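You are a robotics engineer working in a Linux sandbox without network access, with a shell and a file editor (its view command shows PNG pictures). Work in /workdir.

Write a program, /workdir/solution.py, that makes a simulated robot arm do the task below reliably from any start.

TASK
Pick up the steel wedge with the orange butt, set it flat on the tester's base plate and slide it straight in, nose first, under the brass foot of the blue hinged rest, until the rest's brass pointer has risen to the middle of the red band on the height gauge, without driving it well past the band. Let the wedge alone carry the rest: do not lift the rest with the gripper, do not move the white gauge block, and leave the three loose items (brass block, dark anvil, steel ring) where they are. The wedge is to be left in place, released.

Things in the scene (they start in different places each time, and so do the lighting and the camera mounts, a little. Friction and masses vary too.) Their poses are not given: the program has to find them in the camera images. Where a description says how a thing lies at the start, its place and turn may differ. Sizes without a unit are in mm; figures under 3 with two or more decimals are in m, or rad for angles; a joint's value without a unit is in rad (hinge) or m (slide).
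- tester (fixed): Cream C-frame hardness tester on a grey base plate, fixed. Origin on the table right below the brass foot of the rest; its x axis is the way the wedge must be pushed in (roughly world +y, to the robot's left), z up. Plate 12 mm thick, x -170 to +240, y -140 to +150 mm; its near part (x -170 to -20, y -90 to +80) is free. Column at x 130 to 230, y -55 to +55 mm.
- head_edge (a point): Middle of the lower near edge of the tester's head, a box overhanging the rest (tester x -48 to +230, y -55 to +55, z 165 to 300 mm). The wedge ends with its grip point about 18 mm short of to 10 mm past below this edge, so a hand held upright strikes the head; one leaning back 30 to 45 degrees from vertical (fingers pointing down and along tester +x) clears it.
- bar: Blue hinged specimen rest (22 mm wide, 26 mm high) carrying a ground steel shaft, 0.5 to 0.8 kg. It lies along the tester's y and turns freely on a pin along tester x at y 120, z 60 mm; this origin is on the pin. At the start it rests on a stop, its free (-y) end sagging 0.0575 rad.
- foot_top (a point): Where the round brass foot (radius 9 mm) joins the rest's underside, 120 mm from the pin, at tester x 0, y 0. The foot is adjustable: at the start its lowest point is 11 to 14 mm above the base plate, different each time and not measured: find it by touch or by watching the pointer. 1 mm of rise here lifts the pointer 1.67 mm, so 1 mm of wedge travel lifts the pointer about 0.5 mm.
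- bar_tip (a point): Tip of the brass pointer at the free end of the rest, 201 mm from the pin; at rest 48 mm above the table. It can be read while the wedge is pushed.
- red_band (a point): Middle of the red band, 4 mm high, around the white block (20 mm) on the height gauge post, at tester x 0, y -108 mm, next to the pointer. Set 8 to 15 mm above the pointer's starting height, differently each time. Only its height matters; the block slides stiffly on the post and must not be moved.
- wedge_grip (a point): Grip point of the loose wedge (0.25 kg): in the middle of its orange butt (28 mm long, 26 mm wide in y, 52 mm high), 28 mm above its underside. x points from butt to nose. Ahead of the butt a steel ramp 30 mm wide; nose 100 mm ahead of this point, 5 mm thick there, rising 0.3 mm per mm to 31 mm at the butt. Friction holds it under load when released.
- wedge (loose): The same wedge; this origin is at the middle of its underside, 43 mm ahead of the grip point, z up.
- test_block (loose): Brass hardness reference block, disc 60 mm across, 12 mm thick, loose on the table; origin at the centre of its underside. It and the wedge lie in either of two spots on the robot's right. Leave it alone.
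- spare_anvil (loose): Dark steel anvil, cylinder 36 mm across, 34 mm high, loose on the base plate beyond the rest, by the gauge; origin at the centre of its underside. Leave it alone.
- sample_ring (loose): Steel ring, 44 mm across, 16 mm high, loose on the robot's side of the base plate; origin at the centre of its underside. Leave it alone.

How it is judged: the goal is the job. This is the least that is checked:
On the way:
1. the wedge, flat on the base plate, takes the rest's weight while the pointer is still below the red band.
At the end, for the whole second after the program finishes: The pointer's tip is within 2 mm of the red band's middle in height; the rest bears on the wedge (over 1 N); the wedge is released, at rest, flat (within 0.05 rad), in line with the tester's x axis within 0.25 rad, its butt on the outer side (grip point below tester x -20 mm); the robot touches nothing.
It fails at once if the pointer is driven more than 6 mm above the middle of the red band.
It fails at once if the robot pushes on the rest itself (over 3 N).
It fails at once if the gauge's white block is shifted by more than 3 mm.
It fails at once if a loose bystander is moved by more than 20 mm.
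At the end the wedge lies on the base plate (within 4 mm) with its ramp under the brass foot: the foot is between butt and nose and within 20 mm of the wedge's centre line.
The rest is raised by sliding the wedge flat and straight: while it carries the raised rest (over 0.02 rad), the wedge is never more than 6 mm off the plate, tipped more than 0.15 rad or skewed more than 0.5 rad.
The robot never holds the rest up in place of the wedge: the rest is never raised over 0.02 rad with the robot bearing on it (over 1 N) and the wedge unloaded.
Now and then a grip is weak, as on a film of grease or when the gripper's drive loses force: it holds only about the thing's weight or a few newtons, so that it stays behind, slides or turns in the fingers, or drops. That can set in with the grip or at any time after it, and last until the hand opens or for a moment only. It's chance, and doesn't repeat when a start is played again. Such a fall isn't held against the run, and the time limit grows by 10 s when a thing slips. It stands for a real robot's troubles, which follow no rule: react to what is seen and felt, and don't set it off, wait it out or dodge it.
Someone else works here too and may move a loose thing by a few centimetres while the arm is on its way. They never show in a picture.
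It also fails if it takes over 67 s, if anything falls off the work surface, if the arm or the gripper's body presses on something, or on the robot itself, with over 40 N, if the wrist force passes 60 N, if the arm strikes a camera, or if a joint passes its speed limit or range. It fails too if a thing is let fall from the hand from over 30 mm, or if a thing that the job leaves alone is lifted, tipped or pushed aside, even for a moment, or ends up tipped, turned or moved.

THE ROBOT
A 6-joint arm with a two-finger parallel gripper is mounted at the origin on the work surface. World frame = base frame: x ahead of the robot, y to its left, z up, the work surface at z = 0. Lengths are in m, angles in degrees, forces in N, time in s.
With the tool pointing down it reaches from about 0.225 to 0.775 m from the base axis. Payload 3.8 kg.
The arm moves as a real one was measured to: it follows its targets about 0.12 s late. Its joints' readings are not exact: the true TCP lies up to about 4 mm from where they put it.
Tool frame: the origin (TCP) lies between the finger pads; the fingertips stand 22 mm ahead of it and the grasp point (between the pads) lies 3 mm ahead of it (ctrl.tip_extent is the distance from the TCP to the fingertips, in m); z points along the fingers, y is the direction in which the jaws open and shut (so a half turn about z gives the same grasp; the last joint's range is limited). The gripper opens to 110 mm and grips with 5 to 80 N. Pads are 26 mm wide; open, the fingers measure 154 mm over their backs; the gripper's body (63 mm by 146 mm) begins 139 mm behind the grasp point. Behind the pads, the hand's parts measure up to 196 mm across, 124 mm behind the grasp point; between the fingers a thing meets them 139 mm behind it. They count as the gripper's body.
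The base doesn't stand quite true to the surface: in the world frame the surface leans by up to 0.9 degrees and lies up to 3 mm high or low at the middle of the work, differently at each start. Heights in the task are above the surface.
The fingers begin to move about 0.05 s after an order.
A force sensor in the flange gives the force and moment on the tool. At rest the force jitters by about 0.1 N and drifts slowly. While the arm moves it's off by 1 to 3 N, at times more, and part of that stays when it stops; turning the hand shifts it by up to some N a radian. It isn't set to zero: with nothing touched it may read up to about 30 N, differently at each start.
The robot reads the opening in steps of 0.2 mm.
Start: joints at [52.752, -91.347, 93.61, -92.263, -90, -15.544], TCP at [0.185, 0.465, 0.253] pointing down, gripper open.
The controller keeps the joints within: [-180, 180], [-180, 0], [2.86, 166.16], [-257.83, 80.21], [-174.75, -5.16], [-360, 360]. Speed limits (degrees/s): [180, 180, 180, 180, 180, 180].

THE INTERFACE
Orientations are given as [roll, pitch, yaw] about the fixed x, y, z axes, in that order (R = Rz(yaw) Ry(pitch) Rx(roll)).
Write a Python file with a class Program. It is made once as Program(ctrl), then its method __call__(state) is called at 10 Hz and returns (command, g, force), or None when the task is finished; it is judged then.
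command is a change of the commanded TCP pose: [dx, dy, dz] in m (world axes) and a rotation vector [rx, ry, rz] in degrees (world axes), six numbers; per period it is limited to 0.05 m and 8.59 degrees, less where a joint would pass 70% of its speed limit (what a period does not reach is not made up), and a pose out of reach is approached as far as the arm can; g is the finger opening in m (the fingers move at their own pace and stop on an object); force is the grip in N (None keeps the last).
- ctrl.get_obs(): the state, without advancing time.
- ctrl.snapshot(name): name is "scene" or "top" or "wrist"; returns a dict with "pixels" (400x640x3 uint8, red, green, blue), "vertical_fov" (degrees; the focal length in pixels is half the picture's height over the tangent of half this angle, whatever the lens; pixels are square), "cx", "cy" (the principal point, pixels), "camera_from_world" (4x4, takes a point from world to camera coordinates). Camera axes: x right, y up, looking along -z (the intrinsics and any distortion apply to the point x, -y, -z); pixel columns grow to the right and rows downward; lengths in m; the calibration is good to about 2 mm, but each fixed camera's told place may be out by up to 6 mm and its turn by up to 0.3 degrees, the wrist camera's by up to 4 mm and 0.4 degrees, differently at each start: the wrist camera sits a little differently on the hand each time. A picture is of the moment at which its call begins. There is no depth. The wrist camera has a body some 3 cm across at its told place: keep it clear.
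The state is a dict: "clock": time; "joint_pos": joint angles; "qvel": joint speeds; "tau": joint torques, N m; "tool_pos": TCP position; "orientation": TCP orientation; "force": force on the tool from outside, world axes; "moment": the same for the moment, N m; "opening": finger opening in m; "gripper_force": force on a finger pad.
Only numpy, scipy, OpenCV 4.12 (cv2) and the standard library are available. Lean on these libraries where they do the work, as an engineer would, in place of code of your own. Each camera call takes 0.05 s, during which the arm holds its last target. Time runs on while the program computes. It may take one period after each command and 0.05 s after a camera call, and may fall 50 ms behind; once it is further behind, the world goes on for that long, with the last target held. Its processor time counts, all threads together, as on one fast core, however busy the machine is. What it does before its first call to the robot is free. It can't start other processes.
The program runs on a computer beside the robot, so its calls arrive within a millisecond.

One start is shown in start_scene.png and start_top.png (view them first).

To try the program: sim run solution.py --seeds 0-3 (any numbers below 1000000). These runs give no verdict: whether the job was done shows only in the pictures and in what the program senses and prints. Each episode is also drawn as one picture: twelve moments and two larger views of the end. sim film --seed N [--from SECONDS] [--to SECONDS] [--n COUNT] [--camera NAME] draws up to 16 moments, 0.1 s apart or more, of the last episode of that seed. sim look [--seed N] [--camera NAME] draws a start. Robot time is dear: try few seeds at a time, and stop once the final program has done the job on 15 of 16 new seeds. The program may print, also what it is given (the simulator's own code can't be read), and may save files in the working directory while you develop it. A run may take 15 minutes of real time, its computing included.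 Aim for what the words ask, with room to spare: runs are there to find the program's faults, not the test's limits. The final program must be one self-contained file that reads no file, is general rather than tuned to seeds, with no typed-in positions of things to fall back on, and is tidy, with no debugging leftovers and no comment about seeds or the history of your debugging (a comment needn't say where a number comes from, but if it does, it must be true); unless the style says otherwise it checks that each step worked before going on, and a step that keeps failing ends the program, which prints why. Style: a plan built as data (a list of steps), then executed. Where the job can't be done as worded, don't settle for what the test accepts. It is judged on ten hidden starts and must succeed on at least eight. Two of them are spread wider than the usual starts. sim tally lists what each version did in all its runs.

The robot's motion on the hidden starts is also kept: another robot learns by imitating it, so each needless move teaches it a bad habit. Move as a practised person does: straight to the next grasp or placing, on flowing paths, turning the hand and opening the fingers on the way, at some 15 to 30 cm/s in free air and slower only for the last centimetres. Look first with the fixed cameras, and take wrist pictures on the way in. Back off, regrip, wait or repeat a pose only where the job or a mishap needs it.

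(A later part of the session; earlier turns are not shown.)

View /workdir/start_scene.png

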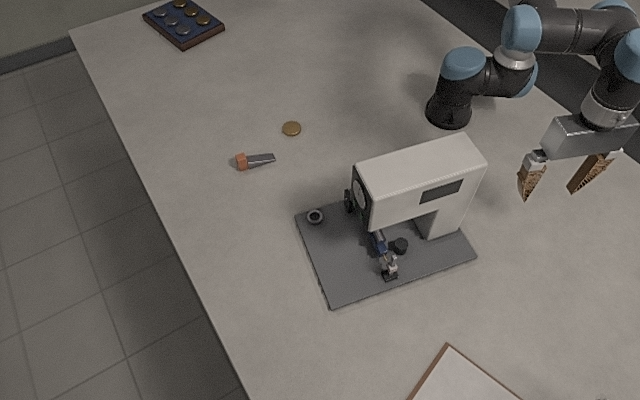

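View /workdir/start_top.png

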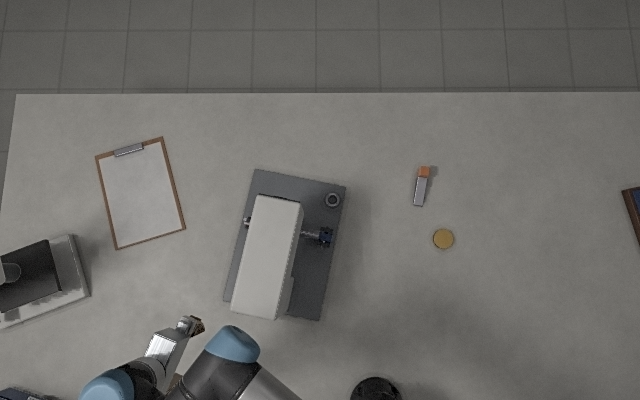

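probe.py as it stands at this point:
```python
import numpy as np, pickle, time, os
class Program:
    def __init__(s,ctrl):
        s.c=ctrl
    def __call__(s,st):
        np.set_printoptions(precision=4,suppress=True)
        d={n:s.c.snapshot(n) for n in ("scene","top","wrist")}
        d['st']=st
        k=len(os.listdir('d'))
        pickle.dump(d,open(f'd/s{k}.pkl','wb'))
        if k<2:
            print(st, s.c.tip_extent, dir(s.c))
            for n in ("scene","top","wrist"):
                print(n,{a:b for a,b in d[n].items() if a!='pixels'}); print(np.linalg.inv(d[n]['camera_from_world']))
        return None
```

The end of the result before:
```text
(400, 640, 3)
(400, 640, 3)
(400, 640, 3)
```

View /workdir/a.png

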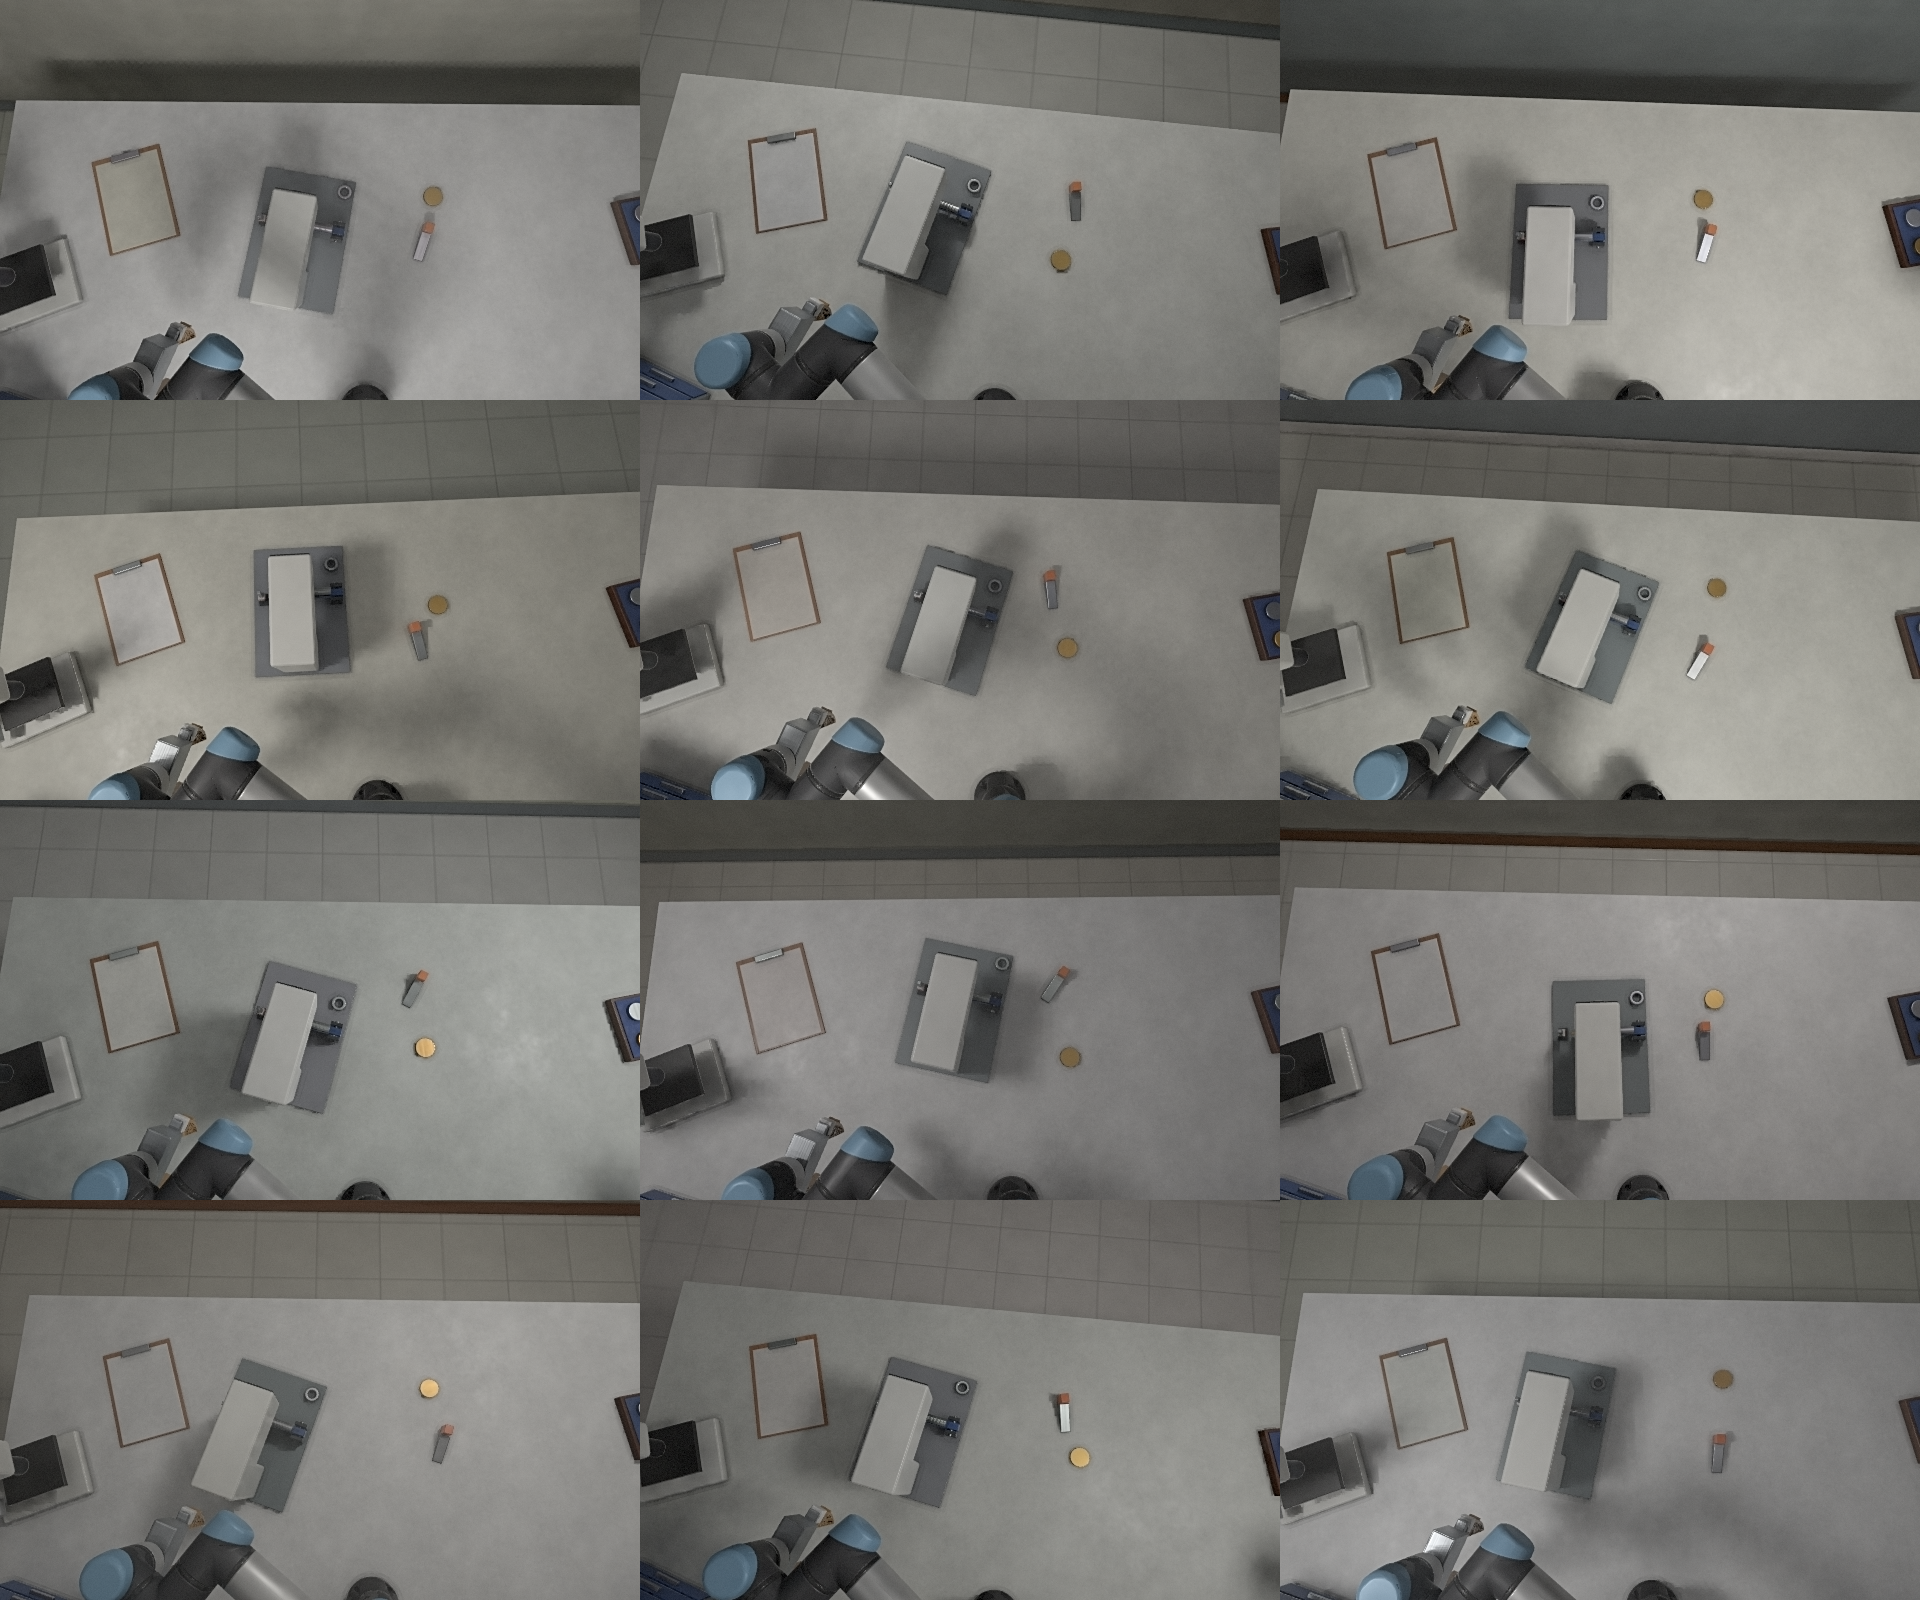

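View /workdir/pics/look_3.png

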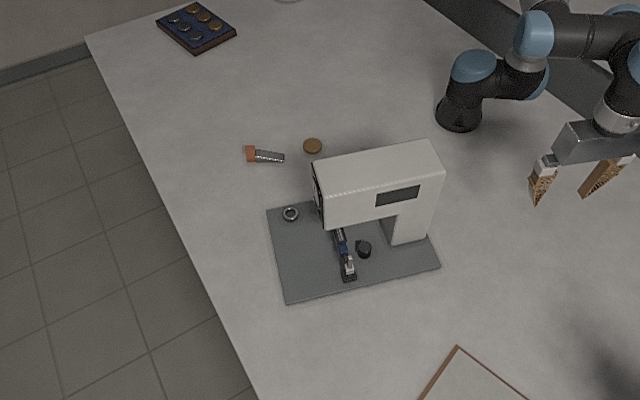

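```bash
cd /workdir; cat > util.py <<'E'
import numpy as np, cv2, pickle
from scipy.spatial.transform import Rotation as Ro
np.set_printoptions(precision=4,suppress=True,linewidth=150)
def proj(s,P):
    T=np.array(s['camera_from_world']);f=200/np.tan(np.radians(s['vertical_fov'])/2)
    c=np.atleast_2d(P)@T[:3,:3].T+T[:3,3]
    return np.c_[s['cx']+f*c[:,0]/-c[:,2], s['cy']-f*c[:,1]/-c[:,2]]
def back(s,uv,z):
    T=np.linalg.inv(s['camera_from_world']);f=200/np.tan(np.radians(s['vertical_fov'])/2)
    d=T[:3,:3]@np.array([(uv[0]-s['cx'])/f,-(uv[1]-s['cy'])/f,-1]);return T[:3,3]+d*(z-T[2,3])/d[2]
def fk(q,L=0.2193):
    d=[.1625,0,0,.1333,.0997,.0996+L];a=[0,-.425,-.3922,0,0,0];al=np.radians([90,0,0,90,-90,0])
    T=np.diag([-1.,-1,1,1]);out=[T]
    for i in range(6):
        c,s=np.cos(q[i]),np.sin(q[i]);ca,sa=np.cos(al[i]),np.sin(al[i])
        T=T@np.array([[c,-s*ca,s*sa,a[i]*c],[s,c*ca,-c*sa,a[i]*s],[0,sa,ca,d[i]],[0,0,0,1]]);out.append(T)
    return out
E
python3 -c "
from util import *
q=np.radians([52.752, -91.347, 93.61, -92.263, -90, -15.544])
F=fk(q);print(F[-1],Ro.from_matrix(F[-1][:3,:3]).as_euler('xyz',True))
r=[]
for k in (0,1):
    d=pickle.load(open(f'd/s{k}.pkl','rb'))
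    r.append(np.hstack([cv2.resize(d['scene']['pixels'][100:325,215:465,::-1],None,fx=4,fy=4,interpolation=cv2.INTER_CUBIC),cv2.resize(d['top']['pixels'][110:335,225:475,::-1],None,fx=4,fy=4,interpolation=cv2.INTER_CUBIC)]))
    print(proj(d['scene'],np.array([f[:3,3] for f in F])))
cv2.imwrite('a.png',np.clip(np.vstack(r)*1.4,0,255).astype('u1'))"
```

View /workdir/a.png

```text
[[ 0.9291 -0.3698 -0.      0.1854]
 [-0.3698 -0.9291  0.      0.464 ]
 [-0.     -0.     -1.      0.253 ]
 [ 0.      0.      0.      1.    ]] [180.      0.    -21.704]
[[450.4394 117.4741]
 [463.8732  79.1846]
 [516.0129 -73.159 ]
 [539.7821  43.3191]
 [617.8517  49.9194]
 [633.2647  89.1444]
 [547.925  198.9102]]
[[449.8523 110.9684]
 [463.5521  70.6075]
 [516.9134 -90.81  ]
 [549.7617  22.9758]
 [630.6404  28.3507]
 [650.1584  67.0108]
 [557.5278 188.0898]]
```

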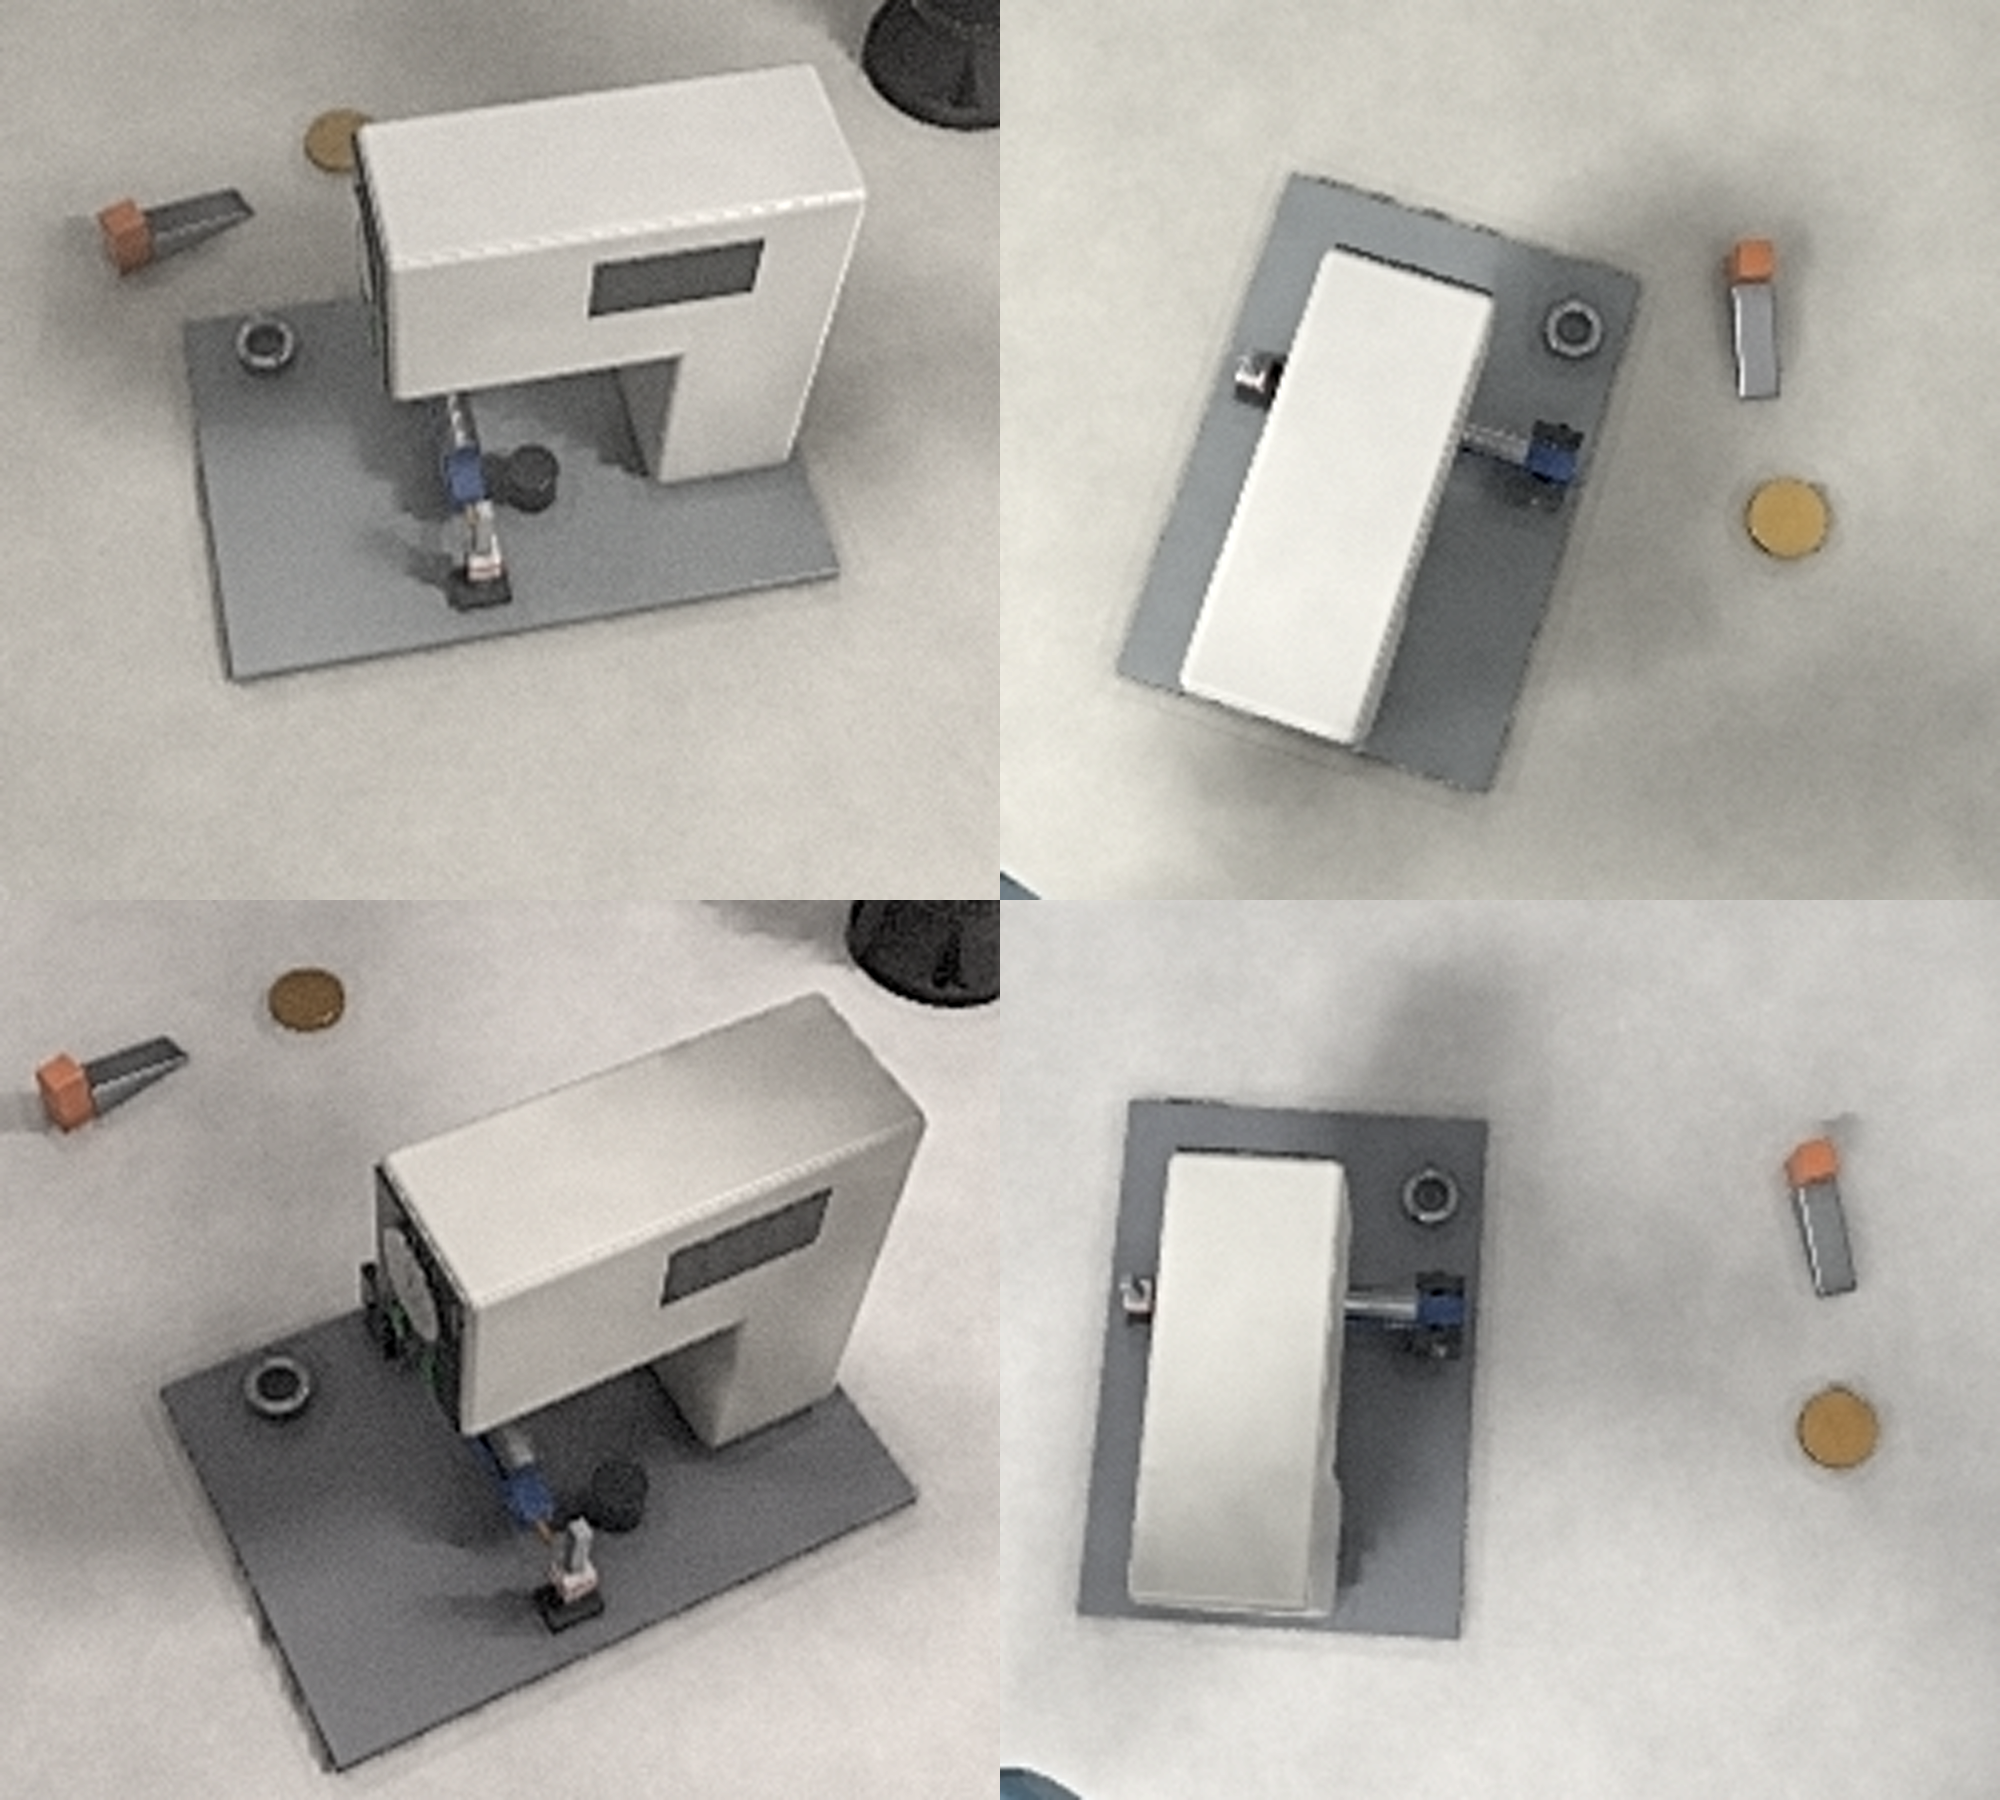

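```bash
cd /workdir; cat >> util.py <<'E'
def fk(q,L=0.2197):
    d=[.163,0,0,.134,.1,.1+L];a=[0,-.425,-.392,0,0,0];al=np.radians([90,0,0,90,-90,0])
    T=np.diag([-1.,-1,1,1]);out=[T]
    for i in range(6):
        th=q[i]+(np.pi/2 if i==5 else 0)
        c,s=np.cos(th),np.sin(th);ca,sa=np.cos(al[i]),np.sin(al[i])
        T=T@np.array([[c,-s*ca,s*sa,a[i]*c],[s,c*ca,-c*sa,a[i]*s],[0,sa,ca,d[i]],[0,0,0,1]]);out.append(T)
    return out
from scipy.optimize import least_squares
def ik(p,R,q0):
    def r(q):
        T=fk(q)[-1];return np.r_[T[:3,3]-p,0.3*Ro.from_matrix(T[:3,:3]@R.T).as_rotvec()]
    s=least_squares(r,q0,bounds=(np.radians([-180,-180,2.86,-257,-174,-360]),np.radians([180,0,166,80,-5,360])));return s.x,np.linalg.norm(s.fun)
E
cat > t.py <<'E'
from util import *
q=np.radians([52.752, -91.347, 93.61, -92.263, -90, -15.544])
F=fk(q);print(F[-1],Ro.from_matrix(F[-1][:3,:3]).as_euler('xyz',True))
C={0:[(1293,175),(1640,275),(1492,790),(1118,670)],1:[(1130,200),(1488,222),(1460,738),(1080,713)]}
W={0:(1752,258),1:(1815,257)}
M=np.array([(-.17,-.14),(-.17,.15),(.24,.15),(.24,-.14)])
for k in (0,1):
    d=pickle.load(open(f'd/s{k}.pkl','rb'))
    f=lambda u,v:((u-1000+.5)/4-.5+225,(v+.5)/4-.5+110)
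    P=np.array([back(d['top'],f(*c),.012)[:2] for c in C[k]])
    print(P,np.linalg.norm(P-np.roll(P,1,0),axis=1),'wedge',back(d['top'],f(*W[k]),.052))
    ex=(P[2]+P[3]-P[0]-P[1]);yaw=np.arctan2(ex[1],ex[0]);Rz=Ro.from_euler('z',yaw).as_matrix()
    o=P.mean(0)-Rz[:2,:2]@M.mean(0);print(o,np.degrees(yaw))
    for lean in (30,35,40,45):
      for x in (-.125,-.045):
        l=np.radians(lean);z=np.array([np.sin(l),0,-np.cos(l)]);xx=-np.array([np.cos(l),0,np.sin(l)])
        R=Rz@np.c_[xx,np.cross(z,xx),z];p=np.r_[o,0]+Rz@[x,0,.05]
        qq,e=ik(p,R,np.radians([0,-40,50,-90,-90,-180]))
        G=fk(qq);n=G[1][:3,2]
        tl=lambda p:(p-np.r_[o,0])@Rz
        def dist(a,b):
            P=tl(a+np.linspace(0,1,50)[:,None]*(b-a));return np.linalg.norm(np.maximum(0,np.maximum([-.048,-.055,0]-P,P-[.23,.055,.3])),axis=1).min()
        print(lean,x,np.degrees(qq).round(),round(e,4),'upper',dist(G[1][:3,3]-.138*-n,G[2][:3,3]+.138*n).round(3),'fore',dist(G[2][:3,3],G[3][:3,3]).round(3),n)
E
python3 t.py
```

```text
[[-0.3698 -0.9291 -0.      0.1849]
 [-0.9291  0.3698  0.      0.4646]
 [-0.      0.     -1.      0.2527]
 [ 0.      0.      0.      1.    ]] [ 180.       0.    -111.704]
[[ 0.7683  0.2019]
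 [ 0.6782 -0.0692]
 [ 0.2896  0.0611]
 [ 0.3838  0.3376]] [0.4078 0.2857 0.4098 0.2922] wedge [ 0.6784 -0.1491  0.052 ]
[0.5647 0.1262] 161.01330002986157
30 -0.125 [  -7.  -35.   40.  -65.  -84. -170.] 0.0 upper 0.084 fore 0.157 [0.1208 0.9927 0.    ]
30 -0.045 [  -6.  -48.   63.  -76.  -83. -168.] 0.0 upper 0.148 fore 0.15 [0.0986 0.9951 0.    ]
35 -0.125 [  -7.  -29.   29.  -56.  -83. -170.] 0.0 upper 0.059 fore 0.15 [0.1265 0.992  0.    ]
35 -0.045 [  -6.  -44.   57.  -69.  -83. -169.] 0.0 upper 0.126 fore 0.151 [0.1056 0.9944 0.    ]
40 -0.125 [  -8.  -19.   10.  -42.  -83. -171.] 0.0 upper 0.033 fore 0.139 [0.1317 0.9913 0.    ]
40 -0.045 [  -6.  -39.   50.  -62.  -82. -170.] 0.0 upper 0.102 fore 0.149 [0.1118 0.9937 0.    ]
45 -0.125 [  -8.  -14.    3.  -36.  -82. -172.] 0.0139 upper 0.035 fore 0.142 [0.1411 0.99   0.    ]
45 -0.045 [  -7.  -34.   42.  -54.  -81. -171.] 0.0 upper 0.078 fore 0.145 [0.1172 0.9931 0.    ]
[[0.7513 0.3464]
 [0.7205 0.059 ]
 [0.3173 0.1007]
 [0.3474 0.3874]] [0.4059 0.2891 0.4054 0.2883] wedge [ 0.6696 -0.1897  0.052 ]
[0.5694 0.2248] 174.15399395164008
30 -0.125 [   4.  -24.   18.  -55.  -85. -171.] 0.0 upper 0.036 fore 0.135 [-0.0718  0.9974  0.    ]
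30 -0.045 [   5.  -42.   52.  -71.  -85. -170.] 0.0 upper 0.135 fore 0.141 [-0.0893  0.996   0.    ]
35 -0.125 [   4.  -16.    3.  -44.  -84. -172.] 0.01 upper 0.023 fore 0.129 [-0.0642  0.9979  0.    ]
35 -0.045 [   5.  -37.   44.  -63.  -84. -171.] 0.0 upper 0.105 fore 0.14 [-0.0838  0.9965  0.    ]
40 -0.125 [   3.  -15.    3.  -41.  -83. -173.] 0.0269 upper 0.026 fore 0.133 [-0.0547  0.9985  0.    ]
40 -0.045 [   5.  -31.   35.  -54.  -83. -172.] 0.0 upper 0.07 fore 0.134 [-0.0789  0.9969  0.    ]
45 -0.125 [   3.  -15.    3.  -39.  -82. -173.] 0.0436 upper 0.03 fore 0.138 [-0.0453  0.999   0.    ]
45 -0.045 [   4.  -24.   22.  -44.  -83. -173.] 0.0 upper 0.034 fore 0.126 [-0.0746  0.9972  0.    ]
```

```bash
cd /workdir; for s in 7 8 9 11 13 14 15 17; do sim run probe.py --seeds $s | head -1; done; ls d; python3 -c "
from util import *
for k in range(10):
    d=pickle.load(open(f'd/s{k}.pkl','rb'))
    s=d['top'];im=s['pixels']
    # ortho view at plate height
    xs=np.arange(.9,.1,-.002);ys=np.arange(.5,-.4,-.002)
    P=np.array([(x,y,.012) for x in xs for y in ys]);uv=proj(s,P).reshape(len(xs),len(ys),2).astype('f4')
    o=cv2.remap(im,uv[...,0],uv[...,1],1)[...,::-1].copy()
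    for i in range(0,400,50): o[i,::3]=(0,0,255)
    for i in range(0,450,50): o[::3,i]=(0,0,255)
    r=[o] if k==0 else r+[o]
r+=[r[0]*0]*2
cv2.imwrite('a.png',np.vstack([np.hstack(r[i:i+4]) for i in (0,4,8)]))"
```

View /workdir/a.png

```text
seed 7: ran (1.45 s)
seed 8: ran (1.45 s)
seed 9: ran (1.45 s)
seed 11: ran (1.45 s)
seed 13: ran (1.45 s)
seed 14: ran (1.45 s)
seed 15: ran (1.45 s)
seed 17: ran (1.45 s)
s0.pkl
s1.pkl
s2.pkl
s3.pkl
s4.pkl
s5.pkl
s6.pkl
s7.pkl
s8.pkl
s9.pkl
```

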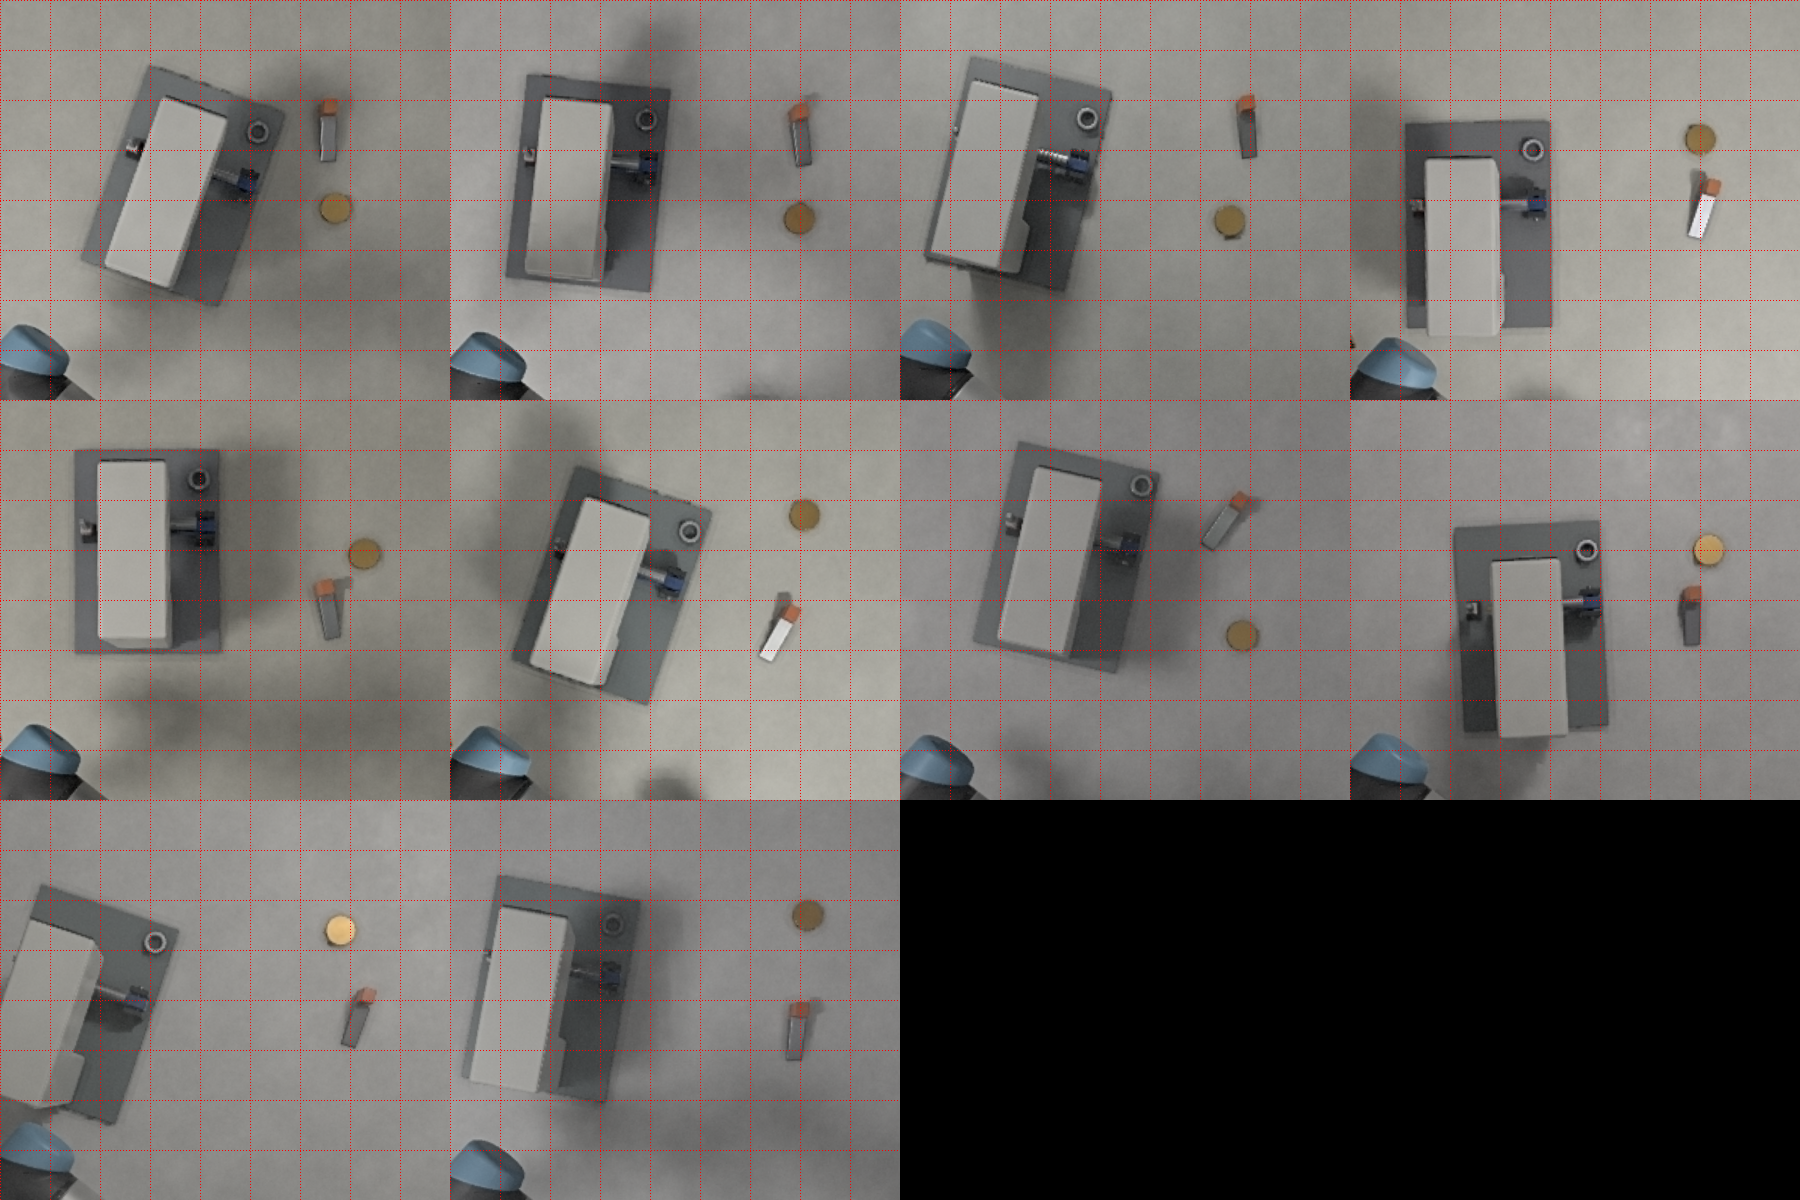

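```bash
cd /workdir; cat > vis.py <<'E'
import numpy as np, cv2
from scipy.spatial.transform import Rotation
MM=1e-3
def pose(p=(0,0,0),rv=(0,0,0)):
    T=np.eye(4);T[:3,:3]=Rotation.from_rotvec(rv).as_matrix();T[:3,3]=p;return T
def apply(T,P): return np.asarray(P)@T[:3,:3].T+T[:3,3]
class View:
    def __init__(s,shot):
        s.rgb=shot['pixels'].astype(np.float32)
        s.f=0.5*s.rgb.shape[0]/np.tan(np.radians(shot['vertical_fov'])/2)
        s.c=np.array([shot['cx'],shot['cy']]);s.T=np.array(shot['camera_from_world']);s.eye=np.linalg.inv(s.T)[:3,3]
    def project(s,P):
        c=apply(s.T,P);return s.c+s.f*c[...,:2]*[1,-1]/np.maximum(-c[...,2:],1e-3)
    def sample(s,uv,img=None):
        uv=uv.astype(np.float32);return cv2.remap(s.rgb if img is None else img,uv[...,0],uv[...,1],cv2.INTER_LINEAR,borderMode=cv2.BORDER_REPLICATE)
def coarse(top):
    res=.005;xs=np.arange(0,1.05,res);ys=np.arange(-.6,.8,res)
    X,Y=np.meshgrid(xs,ys);g=np.log(top.rgb.mean(2)+5)
    G=[]
    for z in (.012,.3):
        im=top.sample(top.project(np.dstack([X,Y,np.full_like(X,z)])),g)
        im=cv2.GaussianBlur(im,(0,0),1.2)
        G.append([np.clip(cv2.Sobel(im,cv2.CV_32F,a,b)/8,-.05,.05) for a,b in((1,0),(0,1))])
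    best=(-9,)
    for yaw in np.radians(np.arange(0,360,4)):
        R=pose(rv=(0,0,yaw))[:2,:2];S=np.zeros((len(ys)-120,len(xs)-120),'f4')
        for (gx,gy),(x0,x1,y0,y1),sg in zip(G,((-.17,.24,-.14,.15),(-.048,.23,-.055,.055)),(1,-1)):
            C=np.array([(x0,y0),(x1,y0),(x1,y1),(x0,y1)])@R.T
            for a,b in zip(C,np.roll(C,-1,0)):
                L=np.linalg.norm(b-a);n=sg*np.array([b[1]-a[1],a[0]-b[0]])/L
                gn=float(n[0])*gx+float(n[1])*gy
                for p in np.linspace(a,b,int(L/.04)+2)[1:-1]:
                    i,j=np.round(p/res).astype(int)+60
                    S+=gn[j:j+S.shape[0],i:i+S.shape[1]]
        j,i=np.unravel_index(S.argmax(),S.shape)
        if S[j,i]>best[0]:best=(S[j,i],xs[i+60],ys[j+60],yaw)
    return best
E
cat > t.py <<'E'
from util import *
from vis import *
import time
for k in range(10):
    d=pickle.load(open(f'd/s{k}.pkl','rb'));t=time.time()
    sc,x0,y0,yaw=coarse(View(d['top']));print(k,round(float(sc),2),round(x0,3),round(y0,3),round(np.degrees(yaw)),round(time.time()-t,2))
    o=np.array([x0,y0]);Rz=Ro.from_euler('z',yaw).as_matrix()
    for x in (-.118,-.085,-.045):
      row=[]
      for lean in (10,14,18,22,26,30,35):
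        l=np.radians(lean);z=np.array([np.sin(l),0,-np.cos(l)]);xx=np.array([np.cos(l),0,np.sin(l)])
        R=Rz@np.c_[xx,np.cross(z,xx),z];p=np.r_[o,0]+Rz@[x,0,.052]
        qq,e=ik(p,R,np.radians([0,-40,50,-90,-90,0]))
        G=fk(qq);n=G[1][:3,2]
        tl=lambda p:(p-np.r_[o,0])@Rz
        def dist(a,b):
            P=tl(a+np.linspace(0,1,50)[:,None]*(b-a));return np.linalg.norm(np.maximum(0,np.maximum([-.048,-.055,0]-P,P-[.23,.055,.3])),axis=1).min()
        row.append('%d:%4d(q3 %3d)'%(lean,1000*dist(G[1][:3,3]+.138*n,G[2][:3,3]+.138*n)-55,np.degrees(qq[2])) if e<1e-4 else '%d: ------     '%lean)
      print('   ',x,*row)
E
python3 t.py; python3 -c "
from util import *
r=[]
for k in range(10):
    d=pickle.load(open(f'd/s{k}.pkl','rb'));r.append(d['wrist']['pixels'][...,::-1])
cv2.imwrite('a.png',np.vstack([cv2.resize(np.hstack([r[0][190:,:],]),None,fx=3,fy=3,interpolation=2)]+[cv2.resize(np.hstack([x[200:260,180:440] for x in r[i:i+2]]),(1920,222),interpolation=2) for i in (0,2,4,6,8)]))"
```

View /workdir/a.png

```text
0 2.22 0.565 0.125 160 0.16
    -0.118 10: 125(q3  72) 14: 110(q3  67) 18:  94(q3  62) 22:  77(q3  56) 26:  58(q3  50) 30:  39(q3  43) 35:  15(q3  33)
    -0.085 10: 145(q3  79) 14: 132(q3  74) 18: 117(q3  69) 22: 101(q3  64) 26:  84(q3  59) 30:  65(q3  53) 35:  42(q3  45)
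    -0.045 10: 169(q3  86) 14: 156(q3  82) 18: 142(q3  77) 22: 127(q3  73) 26: 112(q3  68) 30:  95(q3  63) 35:  73(q3  57)
1 2.47 0.575 0.225 172 0.16
    -0.118 10: 122(q3  62) 14: 103(q3  56) 18:  81(q3  49) 22:  56(q3  42) 26:  28(q3  33) 30:  -1(q3  21) 35: ------     
    -0.085 10: 148(q3  69) 14: 130(q3  64) 18: 111(q3  58) 22:  90(q3  52) 26:  66(q3  45) 30:  40(q3  38) 35:   4(q3  26)
    -0.045 10: 176(q3  78) 14: 160(q3  73) 18: 143(q3  68) 22: 125(q3  63) 26: 105(q3  57) 30:  83(q3  51) 35:  52(q3  43)
2 2.23 0.585 0.265 168 0.12
    -0.118 10: 136(q3  58) 14: 117(q3  52) 18:  97(q3  45) 22:  75(q3  37) 26:  52(q3  27) 30:  25(q3  12) 35: ------     
    -0.085 10: 161(q3  65) 14: 144(q3  60) 18: 125(q3  54) 22: 105(q3  48) 26:  84(q3  41) 30:  61(q3  32) 35:  31(q3  18)
    -0.045 10: 189(q3  74) 14: 174(q3  69) 18: 157(q3  64) 22: 139(q3  59) 26: 119(q3  53) 30:  98(q3  47) 35:  72(q3  38)
3 2.21 0.485 0.245 180 0.13
    -0.118 10: 112(q3  78) 14:  98(q3  73) 18:  83(q3  68) 22:  67(q3  63) 26:  49(q3  57) 30:  30(q3  51) 35:   3(q3  43)
    -0.085 10: 131(q3  85) 14: 118(q3  80) 18: 104(q3  75) 22:  89(q3  71) 26:  73(q3  66) 30:  56(q3  60) 35:  32(q3  53)
    -0.045 10: 152(q3  92) 14: 141(q3  88) 18: 128(q3  83) 22: 114(q3  79) 26: 100(q3  74) 30:  84(q3  70) 35:  63(q3  64)
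4 2.5 0.635 0.21 180 0.15
    -0.118 10:  93(q3  43) 14:  57(q3  33) 18:   7(q3  20) 22: ------      26: ------      30: ------      35: ------     
    -0.085 10: 134(q3  54) 14: 106(q3  46) 18:  73(q3  37) 22:  30(q3  27) 26: -38(q3   6) 30: ------      35: ------     
    -0.045 10: 175(q3  64) 14: 153(q3  58) 18: 127(q3  51) 22:  97(q3  44) 26:  62(q3  35) 30:  17(q3  24) 35: ------     
5 2.52 0.56 0.17 160 0.15
    -0.118 10: 136(q3  72) 14: 122(q3  67) 18: 107(q3  62) 22:  92(q3  56) 26:  76(q3  50) 30:  59(q3  44) 35:  41(q3  34)
    -0.085 10: 155(q3  78) 14: 142(q3  74) 18: 128(q3  69) 22: 113(q3  64) 26:  98(q3  59) 30:  82(q3  53) 35:  62(q3  46)
    -0.045 10: 177(q3  85) 14: 165(q3  81) 18: 152(q3  77) 22: 138(q3  73) 26: 123(q3  68) 30: 108(q3  63) 35:  88(q3  57)
6 2.64 0.62 0.165 168 0.16
    -0.118 10: 114(q3  55) 14:  89(q3  48) 18:  61(q3  39) 22:  27(q3  30) 26: -15(q3  15) 30: ------      35: ------     
    -0.085 10: 144(q3  63) 14: 123(q3  57) 18: 100(q3  50) 22:  73(q3  43) 26:  42(q3  35) 30:   4(q3  24) 35: ------     
    -0.045 10: 177(q3  72) 14: 159(q3  67) 18: 139(q3  61) 22: 117(q3  55) 26:  92(q3  49) 30:  65(q3  42) 35:  24(q3  31)
7 2.2 0.485 0.145 184 0.13
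    -0.118 10: 107(q3  84) 14:  94(q3  79) 18:  81(q3  74) 22:  66(q3  69) 26:  50(q3  63) 30:  33(q3  57) 35:   9(q3  50)
    -0.085 10: 123(q3  90) 14: 112(q3  85) 18: 100(q3  81) 22:  86(q3  76) 26:  72(q3  71) 30:  56(q3  66) 35:  35(q3  59)
    -0.045 10: 142(q3  97) 14: 132(q3  93) 18: 121(q3  89) 22: 108(q3  84) 26:  95(q3  80) 30:  81(q3  75) 35:  62(q3  69)
8 1.56 0.525 0.325 160 0.14
    -0.118 10: 196(q3  71) 14: 186(q3  67) 18: 176(q3  62) 22: 166(q3  57) 26: 157(q3  52) 30: 145(q3  46) 35: 126(q3  39)
    -0.085 10: 211(q3  76) 14: 201(q3  73) 18: 191(q3  68) 22: 180(q3  64) 26: 170(q3  60) 30: 160(q3  55) 35: 146(q3  48)
    -0.045 10: 228(q3  82) 14: 218(q3  79) 18: 208(q3  75) 22: 197(q3  72) 26: 187(q3  68) 30: 176(q3  64) 35: 163(q3  58)
9 1.94 0.56 0.295 168 0.17
    -0.118 10: 149(q3  62) 14: 133(q3  56) 18: 116(q3  50) 22:  98(q3  43) 26:  80(q3  35) 30:  60(q3  26) 35: ------     
    -0.085 10: 171(q3  69) 14: 156(q3  64) 18: 140(q3  58) 22: 123(q3  53) 26: 105(q3  47) 30:  87(q3  40) 35:  65(q3  29)
    -0.045 10: 196(q3  76) 14: 182(q3  72) 18: 167(q3  67) 22: 151(q3  62) 26: 134(q3  57) 30: 117(q3  52) 35:  94(q3  44)
```

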